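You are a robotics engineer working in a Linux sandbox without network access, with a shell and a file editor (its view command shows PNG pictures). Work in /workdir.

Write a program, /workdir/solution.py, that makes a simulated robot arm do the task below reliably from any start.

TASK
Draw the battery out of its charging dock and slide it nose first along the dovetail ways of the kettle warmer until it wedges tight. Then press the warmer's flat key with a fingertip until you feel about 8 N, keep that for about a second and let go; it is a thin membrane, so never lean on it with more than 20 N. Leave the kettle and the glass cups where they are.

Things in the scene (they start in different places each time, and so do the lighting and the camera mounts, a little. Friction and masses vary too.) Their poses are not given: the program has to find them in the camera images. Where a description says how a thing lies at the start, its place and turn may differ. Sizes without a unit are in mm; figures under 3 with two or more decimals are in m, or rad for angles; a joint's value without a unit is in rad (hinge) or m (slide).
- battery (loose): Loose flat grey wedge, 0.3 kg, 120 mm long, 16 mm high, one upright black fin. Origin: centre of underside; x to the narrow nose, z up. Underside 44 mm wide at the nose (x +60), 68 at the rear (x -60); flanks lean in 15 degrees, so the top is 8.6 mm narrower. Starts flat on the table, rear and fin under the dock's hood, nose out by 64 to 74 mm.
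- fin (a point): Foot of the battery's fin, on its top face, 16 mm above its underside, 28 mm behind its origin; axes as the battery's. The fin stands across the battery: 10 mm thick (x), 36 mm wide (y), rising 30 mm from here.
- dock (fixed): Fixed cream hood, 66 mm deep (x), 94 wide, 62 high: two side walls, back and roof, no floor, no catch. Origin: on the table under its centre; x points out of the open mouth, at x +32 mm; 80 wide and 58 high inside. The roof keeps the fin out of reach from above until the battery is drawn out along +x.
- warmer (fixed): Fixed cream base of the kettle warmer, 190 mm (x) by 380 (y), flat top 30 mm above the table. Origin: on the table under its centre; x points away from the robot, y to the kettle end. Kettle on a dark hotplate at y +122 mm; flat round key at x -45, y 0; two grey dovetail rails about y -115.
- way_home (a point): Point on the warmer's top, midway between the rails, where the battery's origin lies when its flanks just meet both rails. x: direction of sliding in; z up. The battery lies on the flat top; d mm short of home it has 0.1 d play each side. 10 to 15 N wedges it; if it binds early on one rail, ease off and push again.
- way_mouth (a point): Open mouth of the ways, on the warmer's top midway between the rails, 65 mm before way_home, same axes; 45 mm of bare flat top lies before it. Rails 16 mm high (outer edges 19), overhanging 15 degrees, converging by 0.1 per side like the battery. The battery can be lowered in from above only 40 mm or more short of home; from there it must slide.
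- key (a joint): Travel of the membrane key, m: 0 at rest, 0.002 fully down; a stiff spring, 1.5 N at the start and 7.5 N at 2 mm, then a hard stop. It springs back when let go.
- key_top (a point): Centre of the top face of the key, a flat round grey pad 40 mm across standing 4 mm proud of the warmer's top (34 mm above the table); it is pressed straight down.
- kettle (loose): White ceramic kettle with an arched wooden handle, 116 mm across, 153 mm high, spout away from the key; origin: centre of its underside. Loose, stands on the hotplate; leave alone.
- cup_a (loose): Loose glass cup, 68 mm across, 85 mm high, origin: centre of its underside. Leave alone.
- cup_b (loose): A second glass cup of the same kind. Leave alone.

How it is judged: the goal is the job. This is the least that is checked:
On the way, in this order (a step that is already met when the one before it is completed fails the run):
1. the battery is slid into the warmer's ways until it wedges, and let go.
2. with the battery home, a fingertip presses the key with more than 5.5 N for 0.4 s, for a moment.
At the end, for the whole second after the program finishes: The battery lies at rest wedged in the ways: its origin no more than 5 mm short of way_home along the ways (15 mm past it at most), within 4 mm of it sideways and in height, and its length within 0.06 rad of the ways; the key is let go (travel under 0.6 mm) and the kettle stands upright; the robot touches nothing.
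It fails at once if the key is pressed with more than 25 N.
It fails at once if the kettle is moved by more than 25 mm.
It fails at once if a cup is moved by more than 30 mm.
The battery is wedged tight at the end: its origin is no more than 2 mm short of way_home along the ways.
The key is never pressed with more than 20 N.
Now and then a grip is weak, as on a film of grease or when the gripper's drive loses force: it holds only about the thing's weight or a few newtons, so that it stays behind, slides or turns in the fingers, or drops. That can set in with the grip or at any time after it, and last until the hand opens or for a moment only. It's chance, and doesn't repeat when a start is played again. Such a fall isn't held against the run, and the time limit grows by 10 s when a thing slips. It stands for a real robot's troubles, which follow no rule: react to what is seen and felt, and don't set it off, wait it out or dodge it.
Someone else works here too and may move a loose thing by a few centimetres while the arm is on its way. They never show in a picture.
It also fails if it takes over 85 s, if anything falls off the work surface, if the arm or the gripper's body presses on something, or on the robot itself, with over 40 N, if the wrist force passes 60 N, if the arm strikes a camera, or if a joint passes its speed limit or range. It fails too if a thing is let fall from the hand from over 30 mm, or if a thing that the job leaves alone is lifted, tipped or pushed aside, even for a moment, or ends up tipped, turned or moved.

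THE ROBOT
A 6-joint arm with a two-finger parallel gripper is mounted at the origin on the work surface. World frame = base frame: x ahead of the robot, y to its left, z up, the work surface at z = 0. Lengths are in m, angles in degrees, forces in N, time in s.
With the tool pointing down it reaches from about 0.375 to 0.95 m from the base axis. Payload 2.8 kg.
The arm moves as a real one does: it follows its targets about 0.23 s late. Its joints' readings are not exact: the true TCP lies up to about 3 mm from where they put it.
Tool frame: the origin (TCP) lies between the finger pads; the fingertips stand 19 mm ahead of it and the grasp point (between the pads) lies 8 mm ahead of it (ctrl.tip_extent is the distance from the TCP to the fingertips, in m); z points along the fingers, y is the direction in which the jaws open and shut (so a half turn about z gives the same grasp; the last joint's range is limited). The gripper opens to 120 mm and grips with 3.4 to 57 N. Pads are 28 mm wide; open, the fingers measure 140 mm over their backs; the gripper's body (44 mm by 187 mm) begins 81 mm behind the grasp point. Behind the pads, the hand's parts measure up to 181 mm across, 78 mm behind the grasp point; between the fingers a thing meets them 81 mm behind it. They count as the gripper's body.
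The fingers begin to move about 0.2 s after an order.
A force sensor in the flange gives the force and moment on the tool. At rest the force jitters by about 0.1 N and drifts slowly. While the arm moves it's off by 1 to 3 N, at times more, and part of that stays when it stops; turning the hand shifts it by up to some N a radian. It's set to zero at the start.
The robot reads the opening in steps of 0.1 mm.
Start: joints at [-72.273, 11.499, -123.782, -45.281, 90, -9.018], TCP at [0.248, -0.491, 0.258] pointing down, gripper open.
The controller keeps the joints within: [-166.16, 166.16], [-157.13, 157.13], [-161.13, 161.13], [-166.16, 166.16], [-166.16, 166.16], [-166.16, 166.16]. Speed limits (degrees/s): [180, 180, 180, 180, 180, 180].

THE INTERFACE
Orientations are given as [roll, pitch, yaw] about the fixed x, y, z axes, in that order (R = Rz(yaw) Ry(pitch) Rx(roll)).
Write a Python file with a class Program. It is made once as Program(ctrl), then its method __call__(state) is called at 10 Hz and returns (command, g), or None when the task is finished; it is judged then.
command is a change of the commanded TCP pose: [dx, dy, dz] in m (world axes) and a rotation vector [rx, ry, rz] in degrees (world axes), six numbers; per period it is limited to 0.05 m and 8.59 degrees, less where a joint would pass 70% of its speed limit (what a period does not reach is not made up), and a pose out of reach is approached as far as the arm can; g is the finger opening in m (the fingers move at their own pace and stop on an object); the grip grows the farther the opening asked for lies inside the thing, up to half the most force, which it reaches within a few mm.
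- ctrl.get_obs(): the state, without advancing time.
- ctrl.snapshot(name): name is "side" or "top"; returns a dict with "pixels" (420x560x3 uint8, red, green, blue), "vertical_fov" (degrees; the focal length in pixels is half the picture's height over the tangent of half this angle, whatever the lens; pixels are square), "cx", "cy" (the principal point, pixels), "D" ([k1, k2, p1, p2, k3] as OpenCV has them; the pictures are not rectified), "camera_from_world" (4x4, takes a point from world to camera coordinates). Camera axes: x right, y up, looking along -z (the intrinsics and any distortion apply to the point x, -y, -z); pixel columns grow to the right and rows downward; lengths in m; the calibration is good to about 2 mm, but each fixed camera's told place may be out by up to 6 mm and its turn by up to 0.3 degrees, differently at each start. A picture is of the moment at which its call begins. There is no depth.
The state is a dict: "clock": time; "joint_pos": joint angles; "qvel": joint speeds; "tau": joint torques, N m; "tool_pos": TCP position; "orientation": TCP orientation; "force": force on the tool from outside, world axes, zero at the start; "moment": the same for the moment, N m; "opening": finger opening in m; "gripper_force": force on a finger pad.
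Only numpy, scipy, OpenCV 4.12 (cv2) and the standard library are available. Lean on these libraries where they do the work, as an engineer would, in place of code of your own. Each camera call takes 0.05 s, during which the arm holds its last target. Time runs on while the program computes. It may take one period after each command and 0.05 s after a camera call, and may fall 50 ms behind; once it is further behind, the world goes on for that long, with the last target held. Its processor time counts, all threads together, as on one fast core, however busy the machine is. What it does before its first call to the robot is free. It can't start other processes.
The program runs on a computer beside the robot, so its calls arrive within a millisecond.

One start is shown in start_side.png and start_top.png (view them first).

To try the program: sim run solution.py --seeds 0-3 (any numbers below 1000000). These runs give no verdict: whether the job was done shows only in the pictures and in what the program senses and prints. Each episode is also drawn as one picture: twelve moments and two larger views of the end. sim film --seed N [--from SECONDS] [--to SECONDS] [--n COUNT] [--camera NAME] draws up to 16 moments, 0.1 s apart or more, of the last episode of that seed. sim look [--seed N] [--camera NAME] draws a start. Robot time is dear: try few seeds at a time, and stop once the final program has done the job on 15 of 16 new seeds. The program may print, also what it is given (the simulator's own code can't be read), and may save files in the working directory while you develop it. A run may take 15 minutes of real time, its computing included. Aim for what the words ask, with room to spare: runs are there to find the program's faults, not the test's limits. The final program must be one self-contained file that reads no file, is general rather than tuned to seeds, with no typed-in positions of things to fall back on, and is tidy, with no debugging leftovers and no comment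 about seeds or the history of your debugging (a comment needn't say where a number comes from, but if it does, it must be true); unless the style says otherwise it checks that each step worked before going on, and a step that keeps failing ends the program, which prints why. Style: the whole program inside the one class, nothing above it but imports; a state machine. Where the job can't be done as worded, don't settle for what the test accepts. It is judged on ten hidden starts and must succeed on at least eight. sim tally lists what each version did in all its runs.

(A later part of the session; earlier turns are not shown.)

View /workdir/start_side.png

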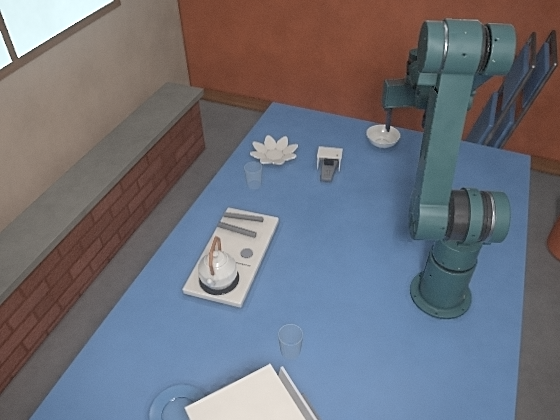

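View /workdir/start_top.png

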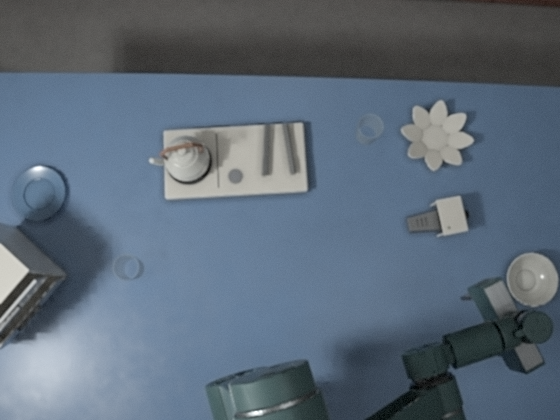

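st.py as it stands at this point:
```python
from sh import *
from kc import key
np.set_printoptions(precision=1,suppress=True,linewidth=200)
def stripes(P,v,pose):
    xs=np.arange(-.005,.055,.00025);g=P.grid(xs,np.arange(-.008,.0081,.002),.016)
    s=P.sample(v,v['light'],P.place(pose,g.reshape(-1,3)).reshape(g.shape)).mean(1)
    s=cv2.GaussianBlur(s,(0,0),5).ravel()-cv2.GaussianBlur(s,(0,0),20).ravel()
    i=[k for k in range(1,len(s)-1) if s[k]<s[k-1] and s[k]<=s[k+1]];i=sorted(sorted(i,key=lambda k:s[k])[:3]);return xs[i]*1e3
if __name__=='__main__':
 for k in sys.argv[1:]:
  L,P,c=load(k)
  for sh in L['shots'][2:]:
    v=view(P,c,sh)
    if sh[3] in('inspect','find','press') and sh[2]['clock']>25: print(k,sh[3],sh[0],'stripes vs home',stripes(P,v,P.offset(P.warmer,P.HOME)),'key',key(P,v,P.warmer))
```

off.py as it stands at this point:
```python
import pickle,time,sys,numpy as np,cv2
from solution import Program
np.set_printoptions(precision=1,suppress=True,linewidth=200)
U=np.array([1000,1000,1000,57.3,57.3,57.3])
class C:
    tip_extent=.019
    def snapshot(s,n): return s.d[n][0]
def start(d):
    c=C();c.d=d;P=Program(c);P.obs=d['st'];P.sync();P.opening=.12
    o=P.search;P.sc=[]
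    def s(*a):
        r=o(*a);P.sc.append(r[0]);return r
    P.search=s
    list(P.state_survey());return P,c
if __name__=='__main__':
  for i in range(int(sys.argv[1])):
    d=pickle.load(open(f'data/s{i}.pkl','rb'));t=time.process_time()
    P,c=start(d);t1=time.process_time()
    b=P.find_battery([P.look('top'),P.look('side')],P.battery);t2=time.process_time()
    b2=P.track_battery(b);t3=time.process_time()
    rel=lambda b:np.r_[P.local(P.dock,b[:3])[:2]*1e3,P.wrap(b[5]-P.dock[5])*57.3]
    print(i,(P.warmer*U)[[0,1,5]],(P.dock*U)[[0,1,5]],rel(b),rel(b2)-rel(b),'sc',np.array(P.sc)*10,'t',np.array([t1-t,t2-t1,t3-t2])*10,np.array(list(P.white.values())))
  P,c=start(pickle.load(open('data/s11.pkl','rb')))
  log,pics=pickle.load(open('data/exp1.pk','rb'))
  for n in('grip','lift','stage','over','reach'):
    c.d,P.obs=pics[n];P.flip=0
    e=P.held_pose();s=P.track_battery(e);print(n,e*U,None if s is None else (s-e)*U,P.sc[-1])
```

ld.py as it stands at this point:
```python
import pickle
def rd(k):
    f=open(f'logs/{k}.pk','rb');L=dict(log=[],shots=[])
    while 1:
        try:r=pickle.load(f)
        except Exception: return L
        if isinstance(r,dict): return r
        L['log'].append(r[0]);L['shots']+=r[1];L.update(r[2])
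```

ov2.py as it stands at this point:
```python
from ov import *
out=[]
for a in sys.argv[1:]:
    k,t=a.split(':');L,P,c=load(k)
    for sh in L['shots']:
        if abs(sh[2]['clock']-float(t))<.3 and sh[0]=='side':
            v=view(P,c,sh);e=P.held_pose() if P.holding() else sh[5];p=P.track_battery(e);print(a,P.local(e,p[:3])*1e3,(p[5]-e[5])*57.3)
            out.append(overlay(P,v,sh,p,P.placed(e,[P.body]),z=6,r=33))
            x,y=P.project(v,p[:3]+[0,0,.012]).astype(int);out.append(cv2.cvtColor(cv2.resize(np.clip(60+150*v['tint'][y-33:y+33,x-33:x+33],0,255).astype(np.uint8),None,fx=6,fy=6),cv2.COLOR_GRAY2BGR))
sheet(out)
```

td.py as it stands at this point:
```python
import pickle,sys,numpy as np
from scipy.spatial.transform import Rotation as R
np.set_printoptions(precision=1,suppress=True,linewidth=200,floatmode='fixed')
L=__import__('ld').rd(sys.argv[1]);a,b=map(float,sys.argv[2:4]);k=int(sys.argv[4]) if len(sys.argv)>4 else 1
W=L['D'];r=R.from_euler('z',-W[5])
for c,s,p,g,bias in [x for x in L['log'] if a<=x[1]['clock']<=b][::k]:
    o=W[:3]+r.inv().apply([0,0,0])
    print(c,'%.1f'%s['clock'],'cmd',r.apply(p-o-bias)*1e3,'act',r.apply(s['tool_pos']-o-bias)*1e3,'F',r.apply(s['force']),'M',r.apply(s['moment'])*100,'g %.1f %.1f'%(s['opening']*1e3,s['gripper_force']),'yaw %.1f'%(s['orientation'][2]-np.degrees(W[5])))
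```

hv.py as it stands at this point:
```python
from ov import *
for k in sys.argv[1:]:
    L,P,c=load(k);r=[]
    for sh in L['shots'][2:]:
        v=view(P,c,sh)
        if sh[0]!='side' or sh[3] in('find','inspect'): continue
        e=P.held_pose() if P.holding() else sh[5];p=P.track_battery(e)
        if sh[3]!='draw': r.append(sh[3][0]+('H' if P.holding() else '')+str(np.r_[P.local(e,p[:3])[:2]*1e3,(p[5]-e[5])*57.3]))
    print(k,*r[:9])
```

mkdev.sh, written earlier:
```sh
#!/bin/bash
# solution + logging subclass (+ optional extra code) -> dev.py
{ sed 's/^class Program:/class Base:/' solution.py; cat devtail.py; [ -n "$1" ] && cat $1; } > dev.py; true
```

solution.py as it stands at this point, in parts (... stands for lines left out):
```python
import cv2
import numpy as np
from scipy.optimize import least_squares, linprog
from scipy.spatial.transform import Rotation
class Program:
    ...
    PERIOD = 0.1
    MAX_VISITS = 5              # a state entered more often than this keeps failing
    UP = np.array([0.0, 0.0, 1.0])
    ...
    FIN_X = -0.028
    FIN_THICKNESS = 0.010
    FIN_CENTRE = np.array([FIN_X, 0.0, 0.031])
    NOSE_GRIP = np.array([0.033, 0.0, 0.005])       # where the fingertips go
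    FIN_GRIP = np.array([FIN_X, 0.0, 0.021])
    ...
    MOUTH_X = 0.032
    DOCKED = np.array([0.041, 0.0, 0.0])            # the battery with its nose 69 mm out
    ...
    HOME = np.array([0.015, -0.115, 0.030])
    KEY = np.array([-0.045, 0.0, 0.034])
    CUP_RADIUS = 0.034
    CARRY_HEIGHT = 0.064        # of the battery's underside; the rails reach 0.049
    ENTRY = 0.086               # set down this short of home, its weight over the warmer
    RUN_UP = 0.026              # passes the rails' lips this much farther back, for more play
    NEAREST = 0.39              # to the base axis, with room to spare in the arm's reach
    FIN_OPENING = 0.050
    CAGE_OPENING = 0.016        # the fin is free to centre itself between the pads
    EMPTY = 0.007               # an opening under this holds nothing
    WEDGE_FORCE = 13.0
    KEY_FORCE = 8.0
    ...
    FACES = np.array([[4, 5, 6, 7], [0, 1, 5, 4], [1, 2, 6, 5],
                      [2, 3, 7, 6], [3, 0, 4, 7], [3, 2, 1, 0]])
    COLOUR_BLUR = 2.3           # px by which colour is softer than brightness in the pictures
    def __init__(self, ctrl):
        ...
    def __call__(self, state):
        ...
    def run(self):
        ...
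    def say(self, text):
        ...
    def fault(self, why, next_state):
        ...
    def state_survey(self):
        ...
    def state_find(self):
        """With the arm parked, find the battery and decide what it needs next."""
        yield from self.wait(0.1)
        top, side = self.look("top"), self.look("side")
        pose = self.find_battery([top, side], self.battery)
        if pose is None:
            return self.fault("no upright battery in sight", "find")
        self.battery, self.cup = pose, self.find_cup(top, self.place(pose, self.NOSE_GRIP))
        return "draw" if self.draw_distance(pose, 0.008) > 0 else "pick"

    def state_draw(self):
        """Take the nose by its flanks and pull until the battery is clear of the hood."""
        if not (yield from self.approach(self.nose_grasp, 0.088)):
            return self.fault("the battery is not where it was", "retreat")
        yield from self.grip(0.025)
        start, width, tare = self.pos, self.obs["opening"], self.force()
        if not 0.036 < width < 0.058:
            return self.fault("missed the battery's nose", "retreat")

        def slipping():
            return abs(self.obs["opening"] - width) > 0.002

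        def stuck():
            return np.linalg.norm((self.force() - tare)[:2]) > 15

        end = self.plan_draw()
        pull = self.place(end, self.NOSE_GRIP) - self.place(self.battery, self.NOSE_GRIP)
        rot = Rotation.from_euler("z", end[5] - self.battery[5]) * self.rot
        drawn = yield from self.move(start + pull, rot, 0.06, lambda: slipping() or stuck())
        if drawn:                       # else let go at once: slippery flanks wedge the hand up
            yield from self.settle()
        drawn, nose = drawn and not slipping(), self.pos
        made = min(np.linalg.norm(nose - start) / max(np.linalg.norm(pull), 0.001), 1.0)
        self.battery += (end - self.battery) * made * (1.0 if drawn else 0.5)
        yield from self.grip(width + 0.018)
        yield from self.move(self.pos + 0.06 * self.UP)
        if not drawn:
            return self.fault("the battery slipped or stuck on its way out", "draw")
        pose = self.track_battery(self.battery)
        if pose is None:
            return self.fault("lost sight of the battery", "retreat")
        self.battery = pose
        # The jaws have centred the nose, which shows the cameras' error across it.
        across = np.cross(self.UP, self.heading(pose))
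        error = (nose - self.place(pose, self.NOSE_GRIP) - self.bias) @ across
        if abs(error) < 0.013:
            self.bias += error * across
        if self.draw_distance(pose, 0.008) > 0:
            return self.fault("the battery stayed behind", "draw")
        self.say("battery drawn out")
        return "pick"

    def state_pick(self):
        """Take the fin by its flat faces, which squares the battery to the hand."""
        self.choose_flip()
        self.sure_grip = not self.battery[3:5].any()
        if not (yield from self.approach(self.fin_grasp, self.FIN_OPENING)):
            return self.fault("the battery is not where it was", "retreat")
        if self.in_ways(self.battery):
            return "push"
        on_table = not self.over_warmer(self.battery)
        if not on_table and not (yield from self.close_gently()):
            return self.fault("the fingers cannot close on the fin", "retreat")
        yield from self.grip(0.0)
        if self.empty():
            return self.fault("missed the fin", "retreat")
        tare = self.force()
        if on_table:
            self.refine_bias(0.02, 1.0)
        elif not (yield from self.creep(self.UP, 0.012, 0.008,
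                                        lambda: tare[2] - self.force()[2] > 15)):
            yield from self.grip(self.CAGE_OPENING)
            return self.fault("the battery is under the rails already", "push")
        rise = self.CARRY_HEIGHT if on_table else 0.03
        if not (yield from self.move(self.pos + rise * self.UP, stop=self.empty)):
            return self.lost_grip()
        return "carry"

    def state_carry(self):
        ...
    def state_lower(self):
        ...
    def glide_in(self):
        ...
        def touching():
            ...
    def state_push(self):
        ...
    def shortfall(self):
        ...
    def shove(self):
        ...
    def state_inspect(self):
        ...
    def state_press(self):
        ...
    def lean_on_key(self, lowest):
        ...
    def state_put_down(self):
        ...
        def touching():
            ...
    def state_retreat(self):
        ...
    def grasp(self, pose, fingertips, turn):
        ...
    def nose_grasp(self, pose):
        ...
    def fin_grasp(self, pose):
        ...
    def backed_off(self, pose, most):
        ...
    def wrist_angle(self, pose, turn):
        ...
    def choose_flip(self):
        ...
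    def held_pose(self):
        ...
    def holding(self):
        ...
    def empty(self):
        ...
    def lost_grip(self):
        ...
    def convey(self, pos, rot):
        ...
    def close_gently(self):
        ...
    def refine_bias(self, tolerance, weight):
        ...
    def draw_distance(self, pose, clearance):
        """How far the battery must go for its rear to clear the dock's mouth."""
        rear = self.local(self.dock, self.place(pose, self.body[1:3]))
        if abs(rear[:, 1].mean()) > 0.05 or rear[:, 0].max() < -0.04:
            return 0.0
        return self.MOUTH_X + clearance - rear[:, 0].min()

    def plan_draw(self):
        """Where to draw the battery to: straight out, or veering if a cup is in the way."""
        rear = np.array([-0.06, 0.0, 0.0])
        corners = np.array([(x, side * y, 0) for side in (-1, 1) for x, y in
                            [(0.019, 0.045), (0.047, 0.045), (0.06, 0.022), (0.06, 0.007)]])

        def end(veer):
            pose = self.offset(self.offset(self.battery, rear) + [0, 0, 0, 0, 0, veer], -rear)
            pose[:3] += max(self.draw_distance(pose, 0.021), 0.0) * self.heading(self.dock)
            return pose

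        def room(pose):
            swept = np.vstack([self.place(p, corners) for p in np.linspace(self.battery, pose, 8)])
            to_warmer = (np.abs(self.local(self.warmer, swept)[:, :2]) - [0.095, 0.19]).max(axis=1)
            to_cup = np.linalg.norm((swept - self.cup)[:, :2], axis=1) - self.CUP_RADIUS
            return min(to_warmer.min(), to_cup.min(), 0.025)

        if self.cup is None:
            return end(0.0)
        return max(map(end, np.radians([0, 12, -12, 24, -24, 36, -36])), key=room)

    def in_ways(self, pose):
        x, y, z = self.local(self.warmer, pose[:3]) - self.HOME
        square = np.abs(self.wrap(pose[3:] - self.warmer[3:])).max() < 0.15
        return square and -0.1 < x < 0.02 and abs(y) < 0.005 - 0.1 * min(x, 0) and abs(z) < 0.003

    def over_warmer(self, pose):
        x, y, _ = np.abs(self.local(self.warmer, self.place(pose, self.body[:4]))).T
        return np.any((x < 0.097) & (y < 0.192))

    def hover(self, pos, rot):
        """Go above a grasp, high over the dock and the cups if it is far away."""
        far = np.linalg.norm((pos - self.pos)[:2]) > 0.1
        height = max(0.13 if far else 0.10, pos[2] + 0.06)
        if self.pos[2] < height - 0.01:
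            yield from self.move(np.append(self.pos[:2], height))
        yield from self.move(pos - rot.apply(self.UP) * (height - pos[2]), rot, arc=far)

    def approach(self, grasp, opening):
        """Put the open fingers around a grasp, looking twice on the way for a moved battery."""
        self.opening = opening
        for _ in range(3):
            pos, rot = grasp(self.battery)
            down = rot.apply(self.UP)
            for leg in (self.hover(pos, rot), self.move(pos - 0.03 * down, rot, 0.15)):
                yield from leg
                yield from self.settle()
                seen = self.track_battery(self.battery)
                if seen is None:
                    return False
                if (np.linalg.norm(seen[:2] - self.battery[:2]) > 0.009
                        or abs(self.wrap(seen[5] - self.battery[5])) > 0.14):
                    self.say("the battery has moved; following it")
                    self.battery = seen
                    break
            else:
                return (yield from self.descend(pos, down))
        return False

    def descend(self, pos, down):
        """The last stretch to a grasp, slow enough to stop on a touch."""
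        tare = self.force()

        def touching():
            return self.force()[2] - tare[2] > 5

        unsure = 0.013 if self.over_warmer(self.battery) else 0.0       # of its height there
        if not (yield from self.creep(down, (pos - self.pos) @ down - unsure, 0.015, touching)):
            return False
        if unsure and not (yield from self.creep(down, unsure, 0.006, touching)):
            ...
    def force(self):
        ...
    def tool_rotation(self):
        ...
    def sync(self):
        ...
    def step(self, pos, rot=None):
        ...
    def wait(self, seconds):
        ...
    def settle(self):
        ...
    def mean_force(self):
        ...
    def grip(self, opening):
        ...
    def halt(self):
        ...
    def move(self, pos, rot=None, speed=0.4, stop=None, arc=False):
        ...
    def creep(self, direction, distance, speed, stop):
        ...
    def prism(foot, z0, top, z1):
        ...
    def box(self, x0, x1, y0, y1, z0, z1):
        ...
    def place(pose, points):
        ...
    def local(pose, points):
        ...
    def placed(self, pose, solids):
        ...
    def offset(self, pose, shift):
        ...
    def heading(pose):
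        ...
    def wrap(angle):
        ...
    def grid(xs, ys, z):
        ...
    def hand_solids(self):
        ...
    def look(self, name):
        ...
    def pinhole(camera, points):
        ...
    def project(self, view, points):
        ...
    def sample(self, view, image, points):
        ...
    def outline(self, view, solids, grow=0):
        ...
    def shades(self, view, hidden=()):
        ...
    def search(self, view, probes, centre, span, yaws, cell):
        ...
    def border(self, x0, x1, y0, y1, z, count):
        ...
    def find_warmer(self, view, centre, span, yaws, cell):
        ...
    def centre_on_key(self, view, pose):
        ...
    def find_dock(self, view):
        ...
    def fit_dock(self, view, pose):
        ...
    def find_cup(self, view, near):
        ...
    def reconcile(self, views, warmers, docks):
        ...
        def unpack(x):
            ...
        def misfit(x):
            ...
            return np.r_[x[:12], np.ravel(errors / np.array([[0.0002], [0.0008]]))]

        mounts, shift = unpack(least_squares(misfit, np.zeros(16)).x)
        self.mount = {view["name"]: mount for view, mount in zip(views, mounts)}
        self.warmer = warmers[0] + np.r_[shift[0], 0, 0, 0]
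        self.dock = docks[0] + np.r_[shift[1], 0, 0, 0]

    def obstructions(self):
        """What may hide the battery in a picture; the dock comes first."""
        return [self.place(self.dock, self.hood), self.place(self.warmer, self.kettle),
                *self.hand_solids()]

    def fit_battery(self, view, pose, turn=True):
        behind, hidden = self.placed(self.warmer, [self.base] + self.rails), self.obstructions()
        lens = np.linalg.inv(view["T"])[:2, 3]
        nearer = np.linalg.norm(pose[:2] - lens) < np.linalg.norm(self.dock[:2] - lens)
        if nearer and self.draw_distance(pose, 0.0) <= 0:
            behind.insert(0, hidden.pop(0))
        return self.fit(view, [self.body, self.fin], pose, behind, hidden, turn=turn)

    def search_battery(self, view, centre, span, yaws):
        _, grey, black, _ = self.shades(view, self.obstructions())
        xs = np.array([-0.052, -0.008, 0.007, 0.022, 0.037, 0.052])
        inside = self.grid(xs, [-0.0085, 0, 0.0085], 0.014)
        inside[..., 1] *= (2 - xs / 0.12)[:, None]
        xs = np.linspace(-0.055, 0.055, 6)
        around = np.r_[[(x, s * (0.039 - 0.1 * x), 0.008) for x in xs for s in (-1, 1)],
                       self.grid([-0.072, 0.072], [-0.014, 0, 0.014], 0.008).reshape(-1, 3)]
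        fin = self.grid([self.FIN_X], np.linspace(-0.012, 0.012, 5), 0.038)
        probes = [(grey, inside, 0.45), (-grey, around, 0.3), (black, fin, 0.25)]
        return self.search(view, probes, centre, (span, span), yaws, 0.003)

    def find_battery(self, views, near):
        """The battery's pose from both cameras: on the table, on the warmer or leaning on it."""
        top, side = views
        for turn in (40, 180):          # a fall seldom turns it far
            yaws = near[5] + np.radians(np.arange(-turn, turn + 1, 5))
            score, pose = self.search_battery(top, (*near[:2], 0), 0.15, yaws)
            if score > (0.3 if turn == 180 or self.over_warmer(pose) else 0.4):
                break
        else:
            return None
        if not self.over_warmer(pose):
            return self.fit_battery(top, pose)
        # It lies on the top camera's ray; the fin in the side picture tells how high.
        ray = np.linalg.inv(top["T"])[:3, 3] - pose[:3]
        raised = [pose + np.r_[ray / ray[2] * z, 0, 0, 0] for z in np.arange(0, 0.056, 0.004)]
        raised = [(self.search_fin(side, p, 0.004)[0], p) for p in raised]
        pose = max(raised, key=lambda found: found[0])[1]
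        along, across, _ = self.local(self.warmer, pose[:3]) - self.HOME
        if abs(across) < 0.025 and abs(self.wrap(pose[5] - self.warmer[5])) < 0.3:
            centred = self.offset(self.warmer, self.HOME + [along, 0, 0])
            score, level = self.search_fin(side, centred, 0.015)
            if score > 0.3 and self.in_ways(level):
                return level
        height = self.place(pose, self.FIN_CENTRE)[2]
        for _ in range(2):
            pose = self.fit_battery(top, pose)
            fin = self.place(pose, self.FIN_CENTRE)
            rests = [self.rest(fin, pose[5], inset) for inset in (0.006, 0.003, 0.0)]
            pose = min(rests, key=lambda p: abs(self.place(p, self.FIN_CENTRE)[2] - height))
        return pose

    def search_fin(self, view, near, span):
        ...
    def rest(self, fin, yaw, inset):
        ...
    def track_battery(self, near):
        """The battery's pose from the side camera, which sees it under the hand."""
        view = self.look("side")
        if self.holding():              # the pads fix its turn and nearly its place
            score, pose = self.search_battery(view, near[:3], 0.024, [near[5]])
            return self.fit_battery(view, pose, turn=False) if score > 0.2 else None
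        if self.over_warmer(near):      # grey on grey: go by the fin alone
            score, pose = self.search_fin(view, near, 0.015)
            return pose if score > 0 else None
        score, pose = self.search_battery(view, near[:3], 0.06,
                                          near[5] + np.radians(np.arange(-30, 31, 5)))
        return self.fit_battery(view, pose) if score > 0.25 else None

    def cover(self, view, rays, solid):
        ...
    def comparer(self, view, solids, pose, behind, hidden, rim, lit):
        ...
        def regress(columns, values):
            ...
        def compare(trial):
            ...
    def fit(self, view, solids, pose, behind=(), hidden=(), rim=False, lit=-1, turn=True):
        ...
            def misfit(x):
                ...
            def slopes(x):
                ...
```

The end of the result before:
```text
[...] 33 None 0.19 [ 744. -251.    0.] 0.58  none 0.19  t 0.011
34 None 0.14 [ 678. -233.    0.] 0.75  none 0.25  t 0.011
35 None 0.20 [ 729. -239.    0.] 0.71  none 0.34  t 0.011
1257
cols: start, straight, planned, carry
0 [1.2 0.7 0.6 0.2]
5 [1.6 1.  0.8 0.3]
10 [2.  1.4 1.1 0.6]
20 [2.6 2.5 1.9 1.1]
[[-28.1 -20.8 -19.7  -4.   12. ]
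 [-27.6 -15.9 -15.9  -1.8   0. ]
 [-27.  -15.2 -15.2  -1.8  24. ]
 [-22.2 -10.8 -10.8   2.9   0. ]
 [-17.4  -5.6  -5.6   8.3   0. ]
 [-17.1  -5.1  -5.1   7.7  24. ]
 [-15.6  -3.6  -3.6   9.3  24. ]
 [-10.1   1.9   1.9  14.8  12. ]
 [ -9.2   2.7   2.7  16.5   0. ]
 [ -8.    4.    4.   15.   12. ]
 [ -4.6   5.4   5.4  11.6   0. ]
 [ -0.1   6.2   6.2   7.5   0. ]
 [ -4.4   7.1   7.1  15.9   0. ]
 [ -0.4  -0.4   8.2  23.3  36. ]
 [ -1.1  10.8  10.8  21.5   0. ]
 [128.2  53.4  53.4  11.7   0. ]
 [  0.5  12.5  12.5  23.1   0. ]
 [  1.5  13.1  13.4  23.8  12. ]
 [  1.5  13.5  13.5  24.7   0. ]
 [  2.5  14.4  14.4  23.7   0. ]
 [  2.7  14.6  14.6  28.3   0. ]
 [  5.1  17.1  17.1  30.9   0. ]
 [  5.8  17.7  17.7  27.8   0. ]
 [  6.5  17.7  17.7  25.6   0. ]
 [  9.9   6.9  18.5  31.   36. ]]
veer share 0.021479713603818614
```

```bash
cd /workdir; python3 -m pyflakes solution.py; ./mkdev.sh; sim run dev.py --seeds 300,306,308,309 > o1; grep -v "drawn,\|printed" o1;  python3 st.py $(grep -o 'logs/[0-9]*' o1|cut -d/ -f2)|grep inspect; sim tally | tail -2
```

```text
seed 300: ran (53.74 s, 0.24 s of it while the program computed)
  peaks (forces smoothed over 0.04 s; joint_speed as a share of its limit): {'wrist_N': 23.45, 'joint_speed': 0.47}
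    /workdir/logs/21647511.pk
    [  0.5 s]   find [ 574.4 -399.1    0.     0.     0.    65.3] sc 0.57 W [527.8 101.2  -5.6] D [ 556.5 -443.3   66. ]
    [  2.8 s]   draw track [-1.9  1.3  0.   0.   0.   2. ] sc 0.47 bias [0. 0. 0.]
    [  4.4 s]   draw track [-3.2  2.7  0.   0.   0.   1.5] sc 0.41 bias [0. 0. 0.]
    [ 11.5 s]   draw track [-1.6  3.3  0.   0.   0.  -0.7] sc 0.84 bias [0. 0. 0.]
    [ 11.5 s] battery drawn out
    [ 14.4 s]   pick track [-0.6 -0.1  0.   0.   0.  -2.2] sc 0.85 bias [2.8 0.5 0. ]
    [ 15.3 s]   pick track [-1.8 -0.1  0.   0.   0.  -2.9] sc 0.68 bias [2.8 0.5 0. ]
    [ 18.5 s]   pick track [-5.3  0.8  0.   0.1  0.1  0. ] sc 0.63 bias [2.8 0.5 0. ]
    [ 21.9 s]   carry track [-0.   1.3  0.   0.1  0.2  0. ] sc 0.67 bias [2.6 5.9 0. ]
    [ 27.1 s] battery set down in the ways
    [ 36.1 s]   shove 14.053922726917051 short 1.26 off [ 1.8 -0.8  7. ]
    [ 41.9 s]   shove 13.227971829210263 short 1.24 off [ 5.4 -0.9  4.9]
    [ 43.1 s] battery wedged with 13.2 N
    [ 44.0 s]   inspect track [1.  0.1 0.  0.  0.  0. ] sc 0.62 bias [2.5 4.7 0. ]
    [ 44.0 s] battery at home (-0.7 mm along the ways)
    [ 52.4 s] key pressed with 8.6 N and let go; done
seed 306: ran (50.78 s, 0.28 s of it while the program computed)
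  peaks (forces smoothed over 0.04 s; joint_speed as a share of its limit): {'wrist_N': 1.78, 'joint_speed': 0.27}
    /workdir/logs/21647427.pk
    [  0.6 s]   find [ 325.5 -289.7    0.     0.     0.   119.6] sc 0.53 W [623.   68.6   8.2] D [ 346.  -327.8  121.1]
    [  2.7 s]   draw track [-5.5 -2.1  0.   0.   0.   3. ] sc 0.40 bias [0. 0. 0.]
    [  4.2 s]   draw track [-4.1 -5.7  0.   0.   0.   9.3] sc 0.27 bias [0. 0. 0.]
    [  4.2 s] the battery has moved; following it
    [  5.6 s]   draw track [-0.3  3.1  0.   0.   0.  -5.3] sc 0.36 bias [0. 0. 0.]
    [  6.8 s]   draw track None sc 0.25 bias [0. 0. 0.]
    [  6.8 s] the battery is not where it was -> retreat
    [ 10.4 s]   find [ 325.4 -289.9    0.     0.     0.   119.4] sc 0.55 W [623.   68.6   8.2] D [ 346.  -327.8  121.1]
    [ 12.5 s]   draw track [-5.7 -0.4  0.   0.   0.  -0.2] sc 0.41 bias [0. 0. 0.]
    [ 13.9 s]   draw track [-4.6 -6.1  0.   0.   0.  10.1] sc 0.27 bias [0. 0. 0.]
    [ 13.9 s] the battery has moved; following it
    [ 15.5 s]   draw track [ 0.4  3.2  0.   0.   0.  -5.8] sc 0.36 bias [0. 0. 0.]
    [ 16.7 s]   draw track None sc 0.24 bias [0. 0. 0.]
    [ 16.7 s] the battery is not where it was -> retreat
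    [ 20.3 s]   find [ 325.4 -289.8    0.     0.     0.   119.4] sc 0.53 W [623.   68.6   8.2] D [ 346.  -327.8  121.1]
    [ 22.4 s]   draw track [-6.  -0.7  0.   0.   0.   0.1] sc 0.40 bias [0. 0. 0.]
    [ 23.8 s]   draw track [-4.2 -6.2  0.   0.   0.   9.9] sc 0.26 bias [0. 0. 0.]
    [ 23.8 s] the battery has moved; following it
    [ 25.2 s]   draw track [ 0.1  3.5  0.   0.   0.  -5.8] sc 0.37 bias [0. 0. 0.]
    [ 26.4 s]   draw track None sc 0.24 bias [0. 0. 0.]
    [ 26.4 s] the battery is not where it was -> retreat
    [ 30.0 s]   find [ 325.4 -289.8    0.     0.     0.   119.5] sc 0.53 W [623.   68.6   8.2] D [ 346.  -327.8  121.1]
    [ 32.2 s]   draw track [-5.4 -2.5  0.   0.   0.   3.4] sc 0.40 bias [0. 0. 0.]
    [ 33.6 s]   draw track [-4.5 -5.7  0.   0.   0.   9.5] sc 0.26 bias [0. 0. 0.]
    [ 33.6 s] the battery has moved; following it
    [ 35.0 s]   draw track [-0.3  2.9  0.   0.   0.  -5.5] sc 0.36 bias [0. 0. 0.]
    [ 36.2 s]   draw track None sc 0.24 bias [0. 0. 0.]
    [ 36.2 s] the battery is not where it was -> retreat
    [ 39.8 s]   find [ 325.6 -289.8    0.     0.     0.   119.6] sc 0.55 W [623.   68.6   8.2] D [ 346.  -327.8  121.1]
    [ 42.0 s]   draw track [-5.4 -1.9  0.   0.   0.   2.9] sc 0.39 bias [0. 0. 0.]
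    [ 43.4 s]   draw track [-4.3 -6.   0.   0.   0.   9.7] sc 0.27 bias [0. 0. 0.]
    [ 43.4 s] the battery has moved; following it
    [ 44.8 s]   draw track [-0.4  3.4  0.   0.   0.  -5.7] sc 0.36 bias [0. 0. 0.]
    [ 46.0 s]   draw track None sc 0.24 bias [0. 0. 0.]
    [ 46.0 s] the battery is not where it was -> retreat
    [ 49.5 s] giving up: 'find' keeps failing; last trouble: the battery is not where it was
seed 308: ran (70.91 s, 0.11 s of it while the program computed)
  peaks (forces smoothed over 0.04 s; joint_speed as a share of its limit): {'wrist_N': 18.65, 'joint_speed': 0.42}
    /workdir/logs/21647516.pk
    [  0.4 s]   find [ 607.3 -306.5    0.     0.     0.    85.4] sc 0.58 W [607.7   5.2  -0.2] D [ 603.1 -354.9   84.9]
    [  3.0 s]   draw track [-4.6  0.2  0.   0.   0.   0.3] sc 0.47 bias [0. 0. 0.]
    [  4.6 s]   draw track [-5.4  1.5  0.   0.   0.  -1.1] sc 0.45 bias [0. 0. 0.]
    [ 11.1 s]   draw track [-1.1  0.9  0.   0.   0.   0. ] sc 0.09 bias [0. 0. 0.]
    [ 11.1 s] battery drawn out
    [ 14.1 s]   pick track [-3.2  1.8  0.   0.   0.   0. ] sc 0.46 bias [ 0.9 -0.1  0. ]
    [ 15.0 s]   pick track [-3.2  2.7  0.   0.   0.   0. ] sc 0.21 bias [ 0.9 -0.1  0. ]
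    [ 27.5 s]   carry track [-2.7 -8.   0.  -0.   0.   0. ] sc 0.70 bias [ 0.9 -0.1  0. ]
    [ 27.5 s] the battery has shifted in the fingers -> put_down
    [ 34.5 s]   pick track [-4.6 -8.2  0.   0.   0.  -0.6] sc 0.94 bias [ 0.9 -0.1  0. ]
    [ 34.5 s] the battery has moved; following it
    [ 35.4 s]   pick track [-0.1  0.1  0.   0.   0.   0. ] sc 0.93 bias [ 0.9 -0.1  0. ]
    [ 36.4 s]   pick track [-0.1 -0.8  0.   0.   0.   0.8] sc 0.93 bias [ 0.9 -0.1  0. ]
    [ 39.5 s]   pick track [-3.6 -0.7  0.   0.   0.1  0. ] sc 0.74 bias [ 0.9 -0.1  0. ]
    [ 40.9 s]   carry track [ 0.2  1.8  0.   0.  -0.   0. ] sc 0.68 bias [4.5 0.6 0. ]
    [ 46.3 s] battery set down in the ways
    [ 55.1 s]   shove 13.9557904369936 short -0.18 off [ 3.3 -0.6  2.2]
    [ 59.5 s]   shove 14.780415476438037 short -0.19 off [ 6.9 -0.2  2.1]
    [ 60.7 s] battery wedged with 14.8 N
    [ 61.4 s]   inspect track [-1. -0.  0.  0.  0.  0.] sc 0.54 bias [ 4.4 -1.1  0. ]
    [ 61.4 s] battery at home (-0.3 mm along the ways)
    [ 69.6 s] key pressed with 8.3 N and let go; done
seed 309: ran (50.5 s, 0.2 s of it while the program computed)
  peaks (forces smoothed over 0.04 s; joint_speed as a share of its limit): {'wrist_N': 21.17, 'joint_speed': 0.43}
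    /workdir/logs/21647489.pk
    [  0.5 s]   find [ 403.2 -283.1    0.     0.     0.   103.1] sc 0.56 W [537.9 -20.2   2.6] D [ 414.1 -329.7  102.8]
    [  2.6 s]   draw track [-3.6  0.8  0.   0.   0.  -2. ] sc 0.49 bias [0. 0. 0.]
    [  4.2 s]   draw track [-3.4  1.2  0.   0.   0.  -2.3] sc 0.48 bias [0. 0. 0.]
    [ 10.8 s]   draw track [-2.1 -5.1  0.   0.   0.  -4.2] sc 0.81 bias [0. 0. 0.]
    [ 10.8 s] battery drawn out
    [ 13.7 s]   pick track [-1.7 -0.6  0.   0.   0.   1.1] sc 0.89 bias [-7.6 -1.2  0. ]
    [ 14.6 s]   pick track [-3.1 -0.8  0.   0.   0.   1.2] sc 0.64 bias [-7.6 -1.2  0. ]
    [ 17.8 s]   pick track [-6.2 -1.   0.   0.   0.   0. ] sc 0.62 bias [-7.6 -1.2  0. ]
    [ 20.9 s]   carry track [-6.2 -2.3 -0.  -0.1 -0.1  0. ] sc 0.36 bias [-9.5  4.7  0. ]
    [ 26.2 s] battery set down in the ways
    [ 34.1 s]   shove 14.273311867412492 short 3.41 off [-0.4  0.2  2.9]
    [ 39.0 s]   shove 13.243299900459421 short 3.40 off [3.2 0.6 1.3]
    [ 40.2 s] battery wedged with 13.2 N
    [ 41.2 s]   inspect track [2.1 2.9 0.  0.  0.  0. ] sc 0.48 bias [-4.   7.1  0. ]
    [ 41.2 s] battery at home (-2.3 mm along the ways)
    [ 49.2 s] key pressed with 8.6 N and let go; done
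4 run
21647511 inspect side stripes vs home [11.5 24.3 36.5] key [-0.6 -0.2 20.2]
21647516 inspect side stripes vs home [13.5 25.8 38.3] key [ 0.3  0.8 20.9]
21647489 inspect side stripes vs home [12.3 24.8 37.3] key [-0.6  0.7 21.3]
version 22, dev.py: 4 runs, on seeds 300,306,308-309; peak wrist force 23 N, highest fall 0 mm, largest shift of a thing to be left alone 0 mm
The program as it stands hasn't run.
```

```bash
cd /workdir; cat > gap.py <<'EOF'
from off import *
import ld,glob
R=[r[:2] for r in pickle.load(open('mc.pk','rb'))];seen=set()
for f in glob.glob('logs/*.pk'):
    try:L=ld.rd(f[5:-3]);k=tuple(np.round(L['W'][:2]*100))+tuple(np.round(L['D'][:2]*100))
    except Exception: continue
    if k not in seen: seen.add(k);R.append((L['W'],L['D']))
P=Program(C())
def gap(W,D):
    for s in np.arange(0,.3,.002):
        q=P.local(W,P.place(D,np.array([[.101+s,y,0] for y in(-.022,.022)])))
        if (np.abs(q[:,:2])<[.095,.19]).all(1).any():return s*1e3
    return 300
print(len(R),np.sort([gap(*r) for r in R])[:14])
W=np.array([r[0] for r in R])*U;D=np.array([r[1] for r in R])*U
print(W.min(0),W.max(0),D.min(0),D.max(0),np.corrcoef(W[:,1],D[:,1])[0,1],np.sort(W[:,1]-D[:,1])[:10])
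g=np.array([gap(a[0],b[1]) for a in R[::2] for b in R]);print([(t,round(100*(g<t).mean(),1)) for t in(1,30,45,57,75,90)])
EOF
python3 gap.py; python3 ov2.py 21647427:2.7 21647427:4.2 21647427:5.6 21647516:11.1; sed 's/W=L/W=L/' td.py >/dev/null; python3 td.py 21647516 9 10.6 2
```

View /workdir/pics/m.png

```text
63 [ 68.  98. 136. 140. 148. 162. 162. 172. 172. 186. 192. 220. 242. 252.]
[498.5 -20.2   0.    0.    0.  -11.5] [702.6 253.5   0.    0.    0.   10. ] [ 345.7 -513.1    0.     0.     0.    51.3] [ 622.7 -254.6    0.     0.     0.   127.5] -0.11802446582107358 [309.5 328.8 329.2 339.3 360.1 372.6 378.1 396.4 413.9 426.6]
[(1, np.float64(0.5)), (30, np.float64(0.9)), (45, np.float64(1.3)), (57, np.float64(1.7)), (75, np.float64(2.2)), (90, np.float64(3.0))]
21647427:2.7 [-5.5 -2.1  0. ] 3.030700537318854
21647427:4.2 [-4.1 -5.7  0. ] 9.265337322519821
21647427:5.6 [-0.3  3.1  0. ] -5.270208360584736
21647516:11.1 [-1.1  0.9  0. ] 0.0
draw 9.0 cmd [144.1   0.5  24.0] act [130.5  -1.4  23.9] F [-3.8 -0.1  7.9] M [ 5.5 62.7 -0.4] g 45.3 28.2 yaw -179.5
draw 9.2 cmd [146.3   0.5  24.0] act [138.6  -1.4  23.9] F [-3.4  0.2  7.3] M [ 5.5 60.0 -0.2] g 45.3 28.2 yaw -179.5
draw 9.4 cmd [146.3   0.5  24.0] act [143.2  -1.4  23.9] F [-3.7  0.2  7.3] M [ 5.5 60.3  0.4] g 45.3 28.2 yaw -179.5
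draw 9.6 cmd [146.3   0.5  24.0] act [144.6  -1.4  23.9] F [-3.5  0.7  7.4] M [ 5.3 61.1 -2.7] g 45.3 28.2 yaw -179.5
draw 9.8 cmd [146.3   0.5  24.0] act [144.8  -1.4  23.9] F [-3.3  0.6  7.4] M [ 5.5 61.0 -1.7] g 45.3 28.2 yaw -179.5
draw 10.0 cmd [146.3   0.5  24.0] act [144.9  -1.4  23.9] F [-3.4  0.2  7.1] M [ 4.7 61.2 -0.6] g 45.3 28.2 yaw -179.5
draw 10.2 cmd [146.3   0.5  24.0] act [146.9   0.5  22.4] F [-1.9  0.0  0.6] M [-0.0  3.5 -1.1] g 62.8 0.0 yaw -179.4
draw 10.4 cmd [146.3   0.5  24.0] act [146.8  -0.1  23.7] F [-0.9  0.4 -0.2] M [ 0.9 -1.3 -1.1] g 63.3 0.0 yaw -179.5
```

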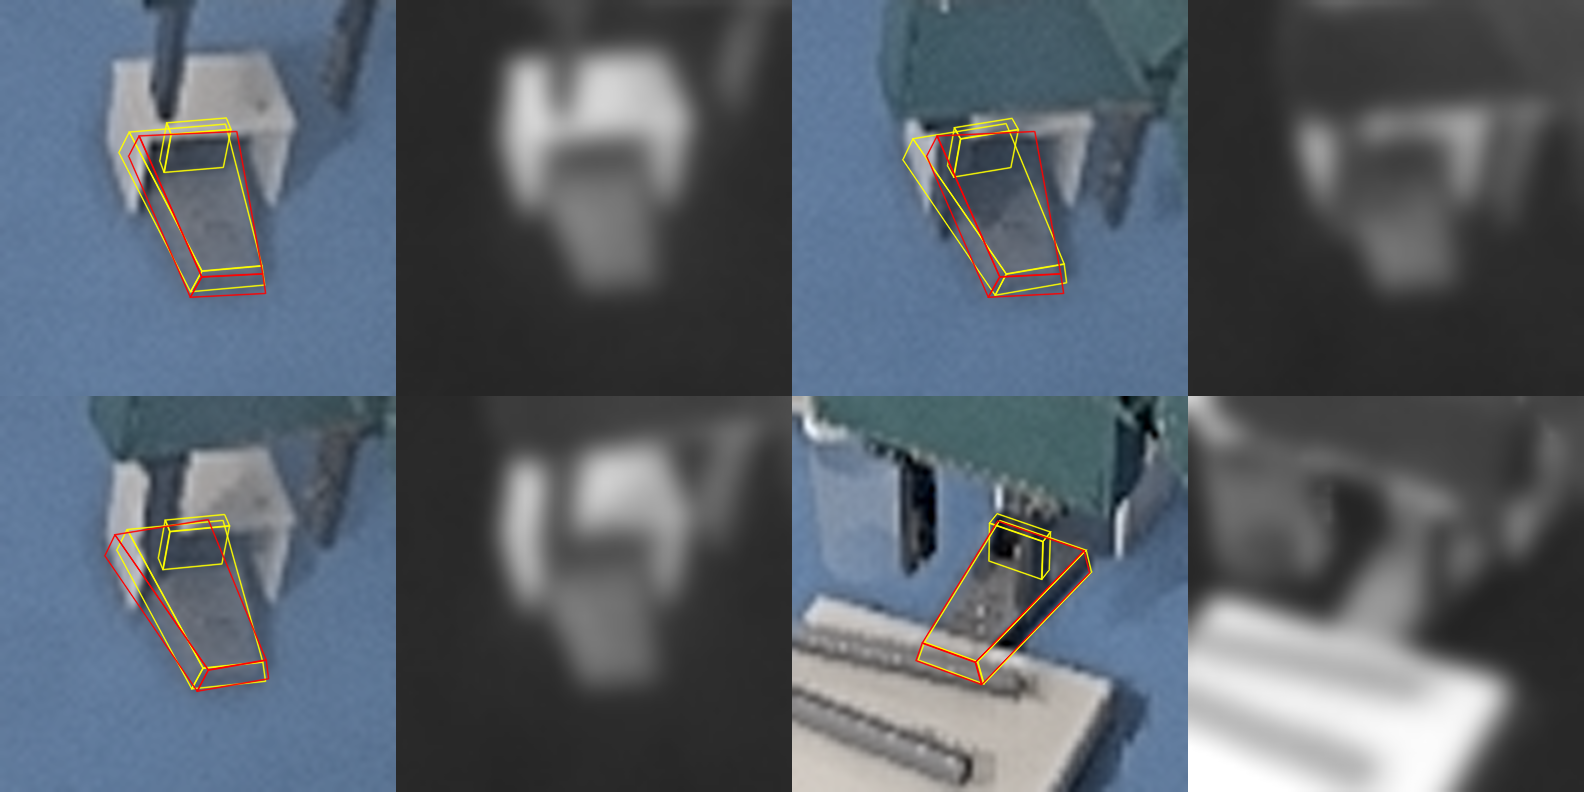

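```bash
cd /workdir; cat > e.py <<'EOF'
exec(open('ed1.py').read())
method('approach','''
    def approach(self, grasp, opening):
        """Put the open fingers around a grasp, looking twice on the way for a moved battery.

        The hand may hide it in the low look, or in both; then the way down goes by feel.
        """
        self.opening = opening
        for _ in range(3):
            pos, rot = grasp(self.battery)
            down = rot.apply(self.UP)
            for low, leg in enumerate((self.hover(pos, rot),
                                       self.move(pos - 0.03 * down, rot, 0.15))):
                yield from leg
                yield from self.settle()
                seen = self.track_battery(self.battery)
                if seen is None:
                    if not low and self.visits["find"] == 1:
                        return False
                elif (np.linalg.norm((grasp(seen)[0] - pos)[:2]) > 0.009
                      or abs(self.wrap(seen[5] - self.battery[5])) > 0.22):
                    self.say("the battery has moved; following it")
                    self.battery = seen
                    break
            else:
                return (yield from self.descend(pos, down))
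        return False
''')
method('plan_draw','''
    def plan_draw(self):
        """Where to draw the battery to: straight and well out, unless a thing is in the way."""
        rear = np.array([-0.06, 0.0, 0.0])
        corners = np.array([(x, side * y, 0) for side in (-1, 1) for x, y in      # fingers, nose
                            [(0.019, 0.045), (0.047, 0.045), (0.06, 0.022), (0.06, 0.007)]])

        def end(veer, clearance):
            pose = self.offset(self.offset(self.battery, rear) + [0, 0, 0, 0, 0, veer], -rear)
            pose[:3] += max(self.draw_distance(pose, clearance), 0.0) * self.heading(self.dock)
            return pose

        def room(pose):
            """The least gap on the way, as a share of what is enough, 1 at most."""
            swept = np.vstack([self.place(p, corners) for p in np.linspace(self.battery, pose, 8)])
            to_warmer = np.abs(self.local(self.warmer, swept)[:, :2]) - [0.095, 0.19]
            shares = [1.0, to_warmer.max(axis=1).min() / 0.006]
            if self.cup is not None:
                to_cup = np.linalg.norm((swept - self.cup)[:, :2], axis=1) - self.CUP_RADIUS
                shares.append(to_cup.min() / 0.020)
            return min(shares)

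        return max((end(veer, clearance) for clearance in (0.021, 0.014, 0.007)
                    for veer in np.radians([0, 12, -12, 24, -24, 36, -36])), key=room)
''')
rep('''        return "draw" if self.draw_distance(pose, 0.008) > 0 else "pick"''','''        return "draw" if self.draw_distance(pose, 0.002) > 0 else "pick"''')
rep('''        if self.draw_distance(pose, 0.008) > 0:
''','''        if self.draw_distance(pose, 0.002) > 0:
''')
rep('''        if not (yield from self.approach(self.fin_grasp, self.FIN_OPENING)):
''','''        cramped = max(self.draw_distance(self.battery, 0.011), 0.0)     # by the hood's mouth
        if not (yield from self.approach(self.fin_grasp, self.FIN_OPENING - 2 * cramped)):
''')
rep('np.any((x < 0.097) & (y < 0.192))','np.any((x < 0.092) & (y < 0.187))')
method('obstructions','''
    def obstructions(self, pose=None):
        """What may hide the battery in a picture; the dock comes first."""
        solids = [self.place(self.dock, self.hood), self.place(self.warmer, self.kettle),
                  *self.hand_solids()]
        if pose is not None and pose[2] < 0.01 and not self.over_warmer(pose):
            solids.append(self.place(self.warmer, self.base))
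        return solids
''')
rep('''self.placed(self.warmer, [self.base] + self.rails), self.obstructions()
''','''self.placed(self.warmer, [self.base] + self.rails), self.obstructions(pose)
''')
rep('''    def search_battery(self, view, centre, span, yaws):
        _, grey, black, _ = self.shades(view, self.obstructions())
''','''    def search_battery(self, view, hidden, centre, span, yaws):
        _, grey, black, _ = self.shades(view, hidden)
''')
rep('self.search_battery(top, (*near[:2], 0), 0.15, yaws)','self.search_battery(top, self.obstructions(), (*near[:2], 0), 0.15, yaws)')
rep('''        view = self.look("side")
        if self.holding():  ''','''        view, hidden = self.look("side"), self.obstructions(near)
        if self.holding():  ''')
rep('self.search_battery(view, near[:3], 0.024','self.search_battery(view, hidden, near[:3], 0.024')
rep('self.search_battery(view, near[:3], 0.06,','self.search_battery(view, hidden, near[:3], 0.06,')
rep('''        behind, hidden = self.placed(self.warmer, [self.base] + self.rails), self.obstructions(pose)
''','''        behind = self.placed(self.warmer, [self.base] + self.rails)
        hidden = self.obstructions(pose)
''')
save()
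EOF
python3 e.py; python3 -m pyflakes solution.py; awk 'length>100{print FNR": "length}' solution.py; python3 hv.py 21647516 21647511 21647489 20973046 20581842 20581855; python3 mc.py | head -8; python3 off.py 36 | tail -4;  ./mkdev.sh; sim run dev.py --seeds 300,306,308 > o1; grep -v "drawn,\|printed" o1;  python3 st.py $(grep -o 'logs/[0-9]*' o1|cut -d/ -f2)|grep inspect; sim tally | tail -2
```

```text
21647516 p[-3.2  1.8  0. ] p[-3.2  2.7  0. ] cH[-2.7 -8.   0. ] p[-4.6 -8.2 -0.6] p[-0.1  0.1  0. ] p[-0.1 -0.8  0.8] pH[-3.6 -0.7  0. ] cH[0.2 1.8 0. ]
21647511 p[-0.6 -0.1 -2.2] p[-1.8 -0.1 -2.9] pH[-5.3  0.8  0. ] cH[-0.   1.3  0. ]
21647489 p[-1.7 -0.6  1.1] p[-3.1 -0.8  1.2] pH[-6.2 -1.   0. ] cH[-6.2 -2.3  0. ]
20973046 p[-1.5  0.2  0.6] p[-3.4  0.5  0.4] pH[-3.5  1.8  0. ] cH[1.9 5.3 0. ]
20581842 p[-0.9 -0.1  0.9] p[-1.3  0.1  0.8] pH[-4.7  1.3  0. ] cH[-0.3  0.4  0. ] cH[-0.3  0.3  0. ]
20581855 p[0.9 0.3 0. ] p[ 0.1  0.7 -0.1] pH[-9.9  1.9  0. ] cH[4. 4. 0.] cH[4.1 4.  0. ]
1257
cols: start, straight, planned, carry
0 [1.2 0.7 0.6 0.2]
5 [1.6 1.  0.8 0.3]
10 [2.  1.4 1.1 0.6]
20 [2.6 2.5 1.9 1.1]
[[-28.1 -20.8 -19.7  -4.   12. ]
 [-27.6 -15.9 -15.9  -1.8   0. ]
lift [ 404.1 -168.4   59.4    0.     0.    84.9] [ 4.4 -3.1  0.  -0.  -0.   0. ] 0.5682894587516785
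stage [405.1 -96.   59.4   0.   -0.  -15.1] [ 0.9 -7.   0.  -0.   0.   0. ] 0.6410041451454163
over [409.2  50.5  59.4   0.    0.  -15.1] [ 0.8 -7.5  0.  -0.  -0.   0. ] 0.5308005809783936
reach [362.3  66.9  35.3  -0.3   0.5 -15.1] [ 0.3 -7.1  0.   0.3 -0.5  0. ] 0.5680941343307495
seed 300: ran (52.67 s, 0.37 s of it while the program computed)
  peaks (forces smoothed over 0.04 s; joint_speed as a share of its limit): {'wrist_N': 24.19, 'joint_speed': 0.47}
    /workdir/logs/21901212.pk
    [  0.7 s]   find [ 574.5 -399.2    0.     0.     0.    65.6] sc 0.57 W [527.8 101.2  -5.6] D [ 556.5 -443.3   66. ]
    [  3.0 s]   draw track [-1.8  1.6  0.   0.   0.   1.5] sc 0.47 bias [0. 0. 0.]
    [  4.5 s]   draw track [-3.1  3.1  0.   0.   0.   0.7] sc 0.41 bias [0. 0. 0.]
    [ 11.6 s]   draw track [-1.7  3.6  0.   0.   0.  -1.6] sc 0.81 bias [0. 0. 0.]
    [ 11.6 s] battery drawn out
    [ 14.4 s]   pick track [ 0.7 -0.   0.   0.   0.  -1.3] sc 0.86 bias [2.6 0.5 0. ]
    [ 15.4 s]   pick track [ 0.   0.   0.   0.   0.  -1.5] sc 0.80 bias [2.6 0.5 0. ]
    [ 18.5 s]   pick track [-4.6  0.4  0.   0.1  0.1  0. ] sc 0.63 bias [2.6 0.5 0. ]
    [ 22.4 s]   carry track [-0.1 -0.2 -0.   0.   0.   0. ] sc 0.65 bias [2.2 5.  0. ]
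    [ 27.5 s] battery set down in the ways
    [ 37.1 s]   shove 14.335797376435687 short 1.01 off [ 2.  -0.5  8. ]
    [ 40.9 s]   shove 14.290883587153177 short 0.96 off [5.7 0.1 8.5]
    [ 42.1 s] battery wedged with 14.3 N
    [ 42.9 s]   inspect track [0. 0. 0. 0. 0. 0.] sc 0.60 bias [2.3 5.2 0. ]
    [ 42.9 s] battery at home (-1.0 mm along the ways)
    [ 51.4 s] key pressed with 8.3 N and let go; done
seed 306: ran (57.08 s, 0.28 s of it while the program computed)
  peaks (forces smoothed over 0.04 s; joint_speed as a share of its limit): {'wrist_N': 17.42, 'joint_speed': 0.49}
    /workdir/logs/21901240.pk
    [  0.6 s]   find [ 325.5 -289.7    0.     0.     0.   119.6] sc 0.53 W [623.   68.6   8.2] D [ 346.  -327.8  121.1]
    [  2.7 s]   draw track [-5.5 -2.1  0.   0.   0.   3. ] sc 0.40 bias [0. 0. 0.]
    [  4.2 s]   draw track [-4.1 -5.7  0.   0.   0.   9.3] sc 0.27 bias [0. 0. 0.]
    [ 11.0 s]   draw track None sc 0.20 bias [0. 0. 0.]
    [ 11.0 s] lost sight of the battery -> retreat
    [ 14.5 s]   find [ 290.  -231.8    0.     0.     0.   120.7] sc 0.83 W [623.   68.6   8.2] D [ 346.  -327.8  121.1]
    [ 17.2 s]   pick track [-3.2 -0.6  0.   0.   0.   1.2] sc 0.41 bias [0. 0. 0.]
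    [ 18.6 s]   pick track [-3.5 -1.2  0.   0.   0.   2.6] sc 0.41 bias [0. 0. 0.]
    [ 21.7 s]   pick track [-3.1 -0.  -0.   0.1 -0.   0. ] sc 0.38 bias [0. 0. 0.]
    [ 25.3 s]   carry track [-0.4  2.6  0.   0.  -0.   0. ] sc 0.74 bias [-1.6  2.7  0. ]
    [ 30.7 s] battery set down in the ways
    [ 40.0 s]   shove 14.323323238054826 short -1.13 off [ 4.2 -1.1  2. ]
    [ 45.4 s]   shove 12.574623266576223 short -1.14 off [ 7.7 -2.6  0.8]
    [ 46.6 s] battery wedged with 12.6 N
    [ 47.3 s]   inspect track [-4.7  2.7  0.   0.   0.   0. ] sc 0.64 bias [-0.9  0.4  0. ]
    [ 47.3 s] battery at home (-1.2 mm along the ways)
    [ 55.8 s] key pressed with 8.3 N and let go; done
seed 308: ran (52.25 s, 0.35 s of it while the program computed)
  peaks (forces smoothed over 0.04 s; joint_speed as a share of its limit): {'wrist_N': 18.65, 'joint_speed': 0.43}
    /workdir/logs/21901211.pk
    [  0.7 s]   find [ 607.3 -306.6    0.     0.     0.    85.4] sc 0.58 W [607.7   5.2  -0.2] D [ 603.1 -354.9   84.9]
    [  3.2 s]   draw track [-4.4  0.3  0.   0.   0.   0.3] sc 0.48 bias [0. 0. 0.]
    [  4.8 s]   draw track [-5.1  1.5  0.   0.   0.  -1.1] sc 0.45 bias [0. 0. 0.]
    [ 11.1 s]   draw track [-3.4 -0.9  0.   0.   0.   1.5] sc 0.48 bias [0. 0. 0.]
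    [ 11.1 s] battery drawn out
    [ 14.0 s]   pick track [ 0.6  0.4  0.   0.   0.  -0.5] sc 0.71 bias [ 0.1 -0.   0. ]
    [ 14.9 s]   pick track [-4.2 -0.   0.   0.   0.   0.9] sc 0.59 bias [ 0.1 -0.   0. ]
    [ 18.1 s]   pick track [-6.4  1.3  0.   0.1  0.1  0. ] sc 0.50 bias [ 0.1 -0.   0. ]
    [ 21.1 s]   carry track [-2.3  0.9 -0.   0.1 -0.   0. ] sc 0.74 bias [1.7 6.3 0. ]
    [ 26.4 s] battery set down in the ways
    [ 35.4 s]   shove 14.663349256783187 short -0.81 off [ 3.9 -1.3  1.9]
    [ 40.8 s]   shove 13.359872055941034 short -0.82 off [ 7.4 -1.4  0.7]
    [ 42.0 s] battery wedged with 13.4 N
    [ 42.7 s]   inspect track [-2. -0.  0.  0.  0.  0.] sc 0.54 bias [3.8 5.5 0. ]
    [ 42.7 s] battery at home (-0.2 mm along the ways)
    [ 51.0 s] key pressed with 8.4 N and let go; done
3 run
21901212 inspect side stripes vs home [11.5 24.  36.5] key [-0.5 -0.1 20.1]
21901240 inspect side stripes vs home [11.8 24.  36.5] key [-0.1  0.2 20.5]
21901211 inspect side stripes vs home [13.5 25.8 38.3] key [ 0.1  1.  21. ]
version 23, dev.py: 3 runs, on seeds 300,306,308; peak wrist force 24 N, highest fall 0 mm, largest shift of a thing to be left alone 0 mm
The program as it stands hasn't run.
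```

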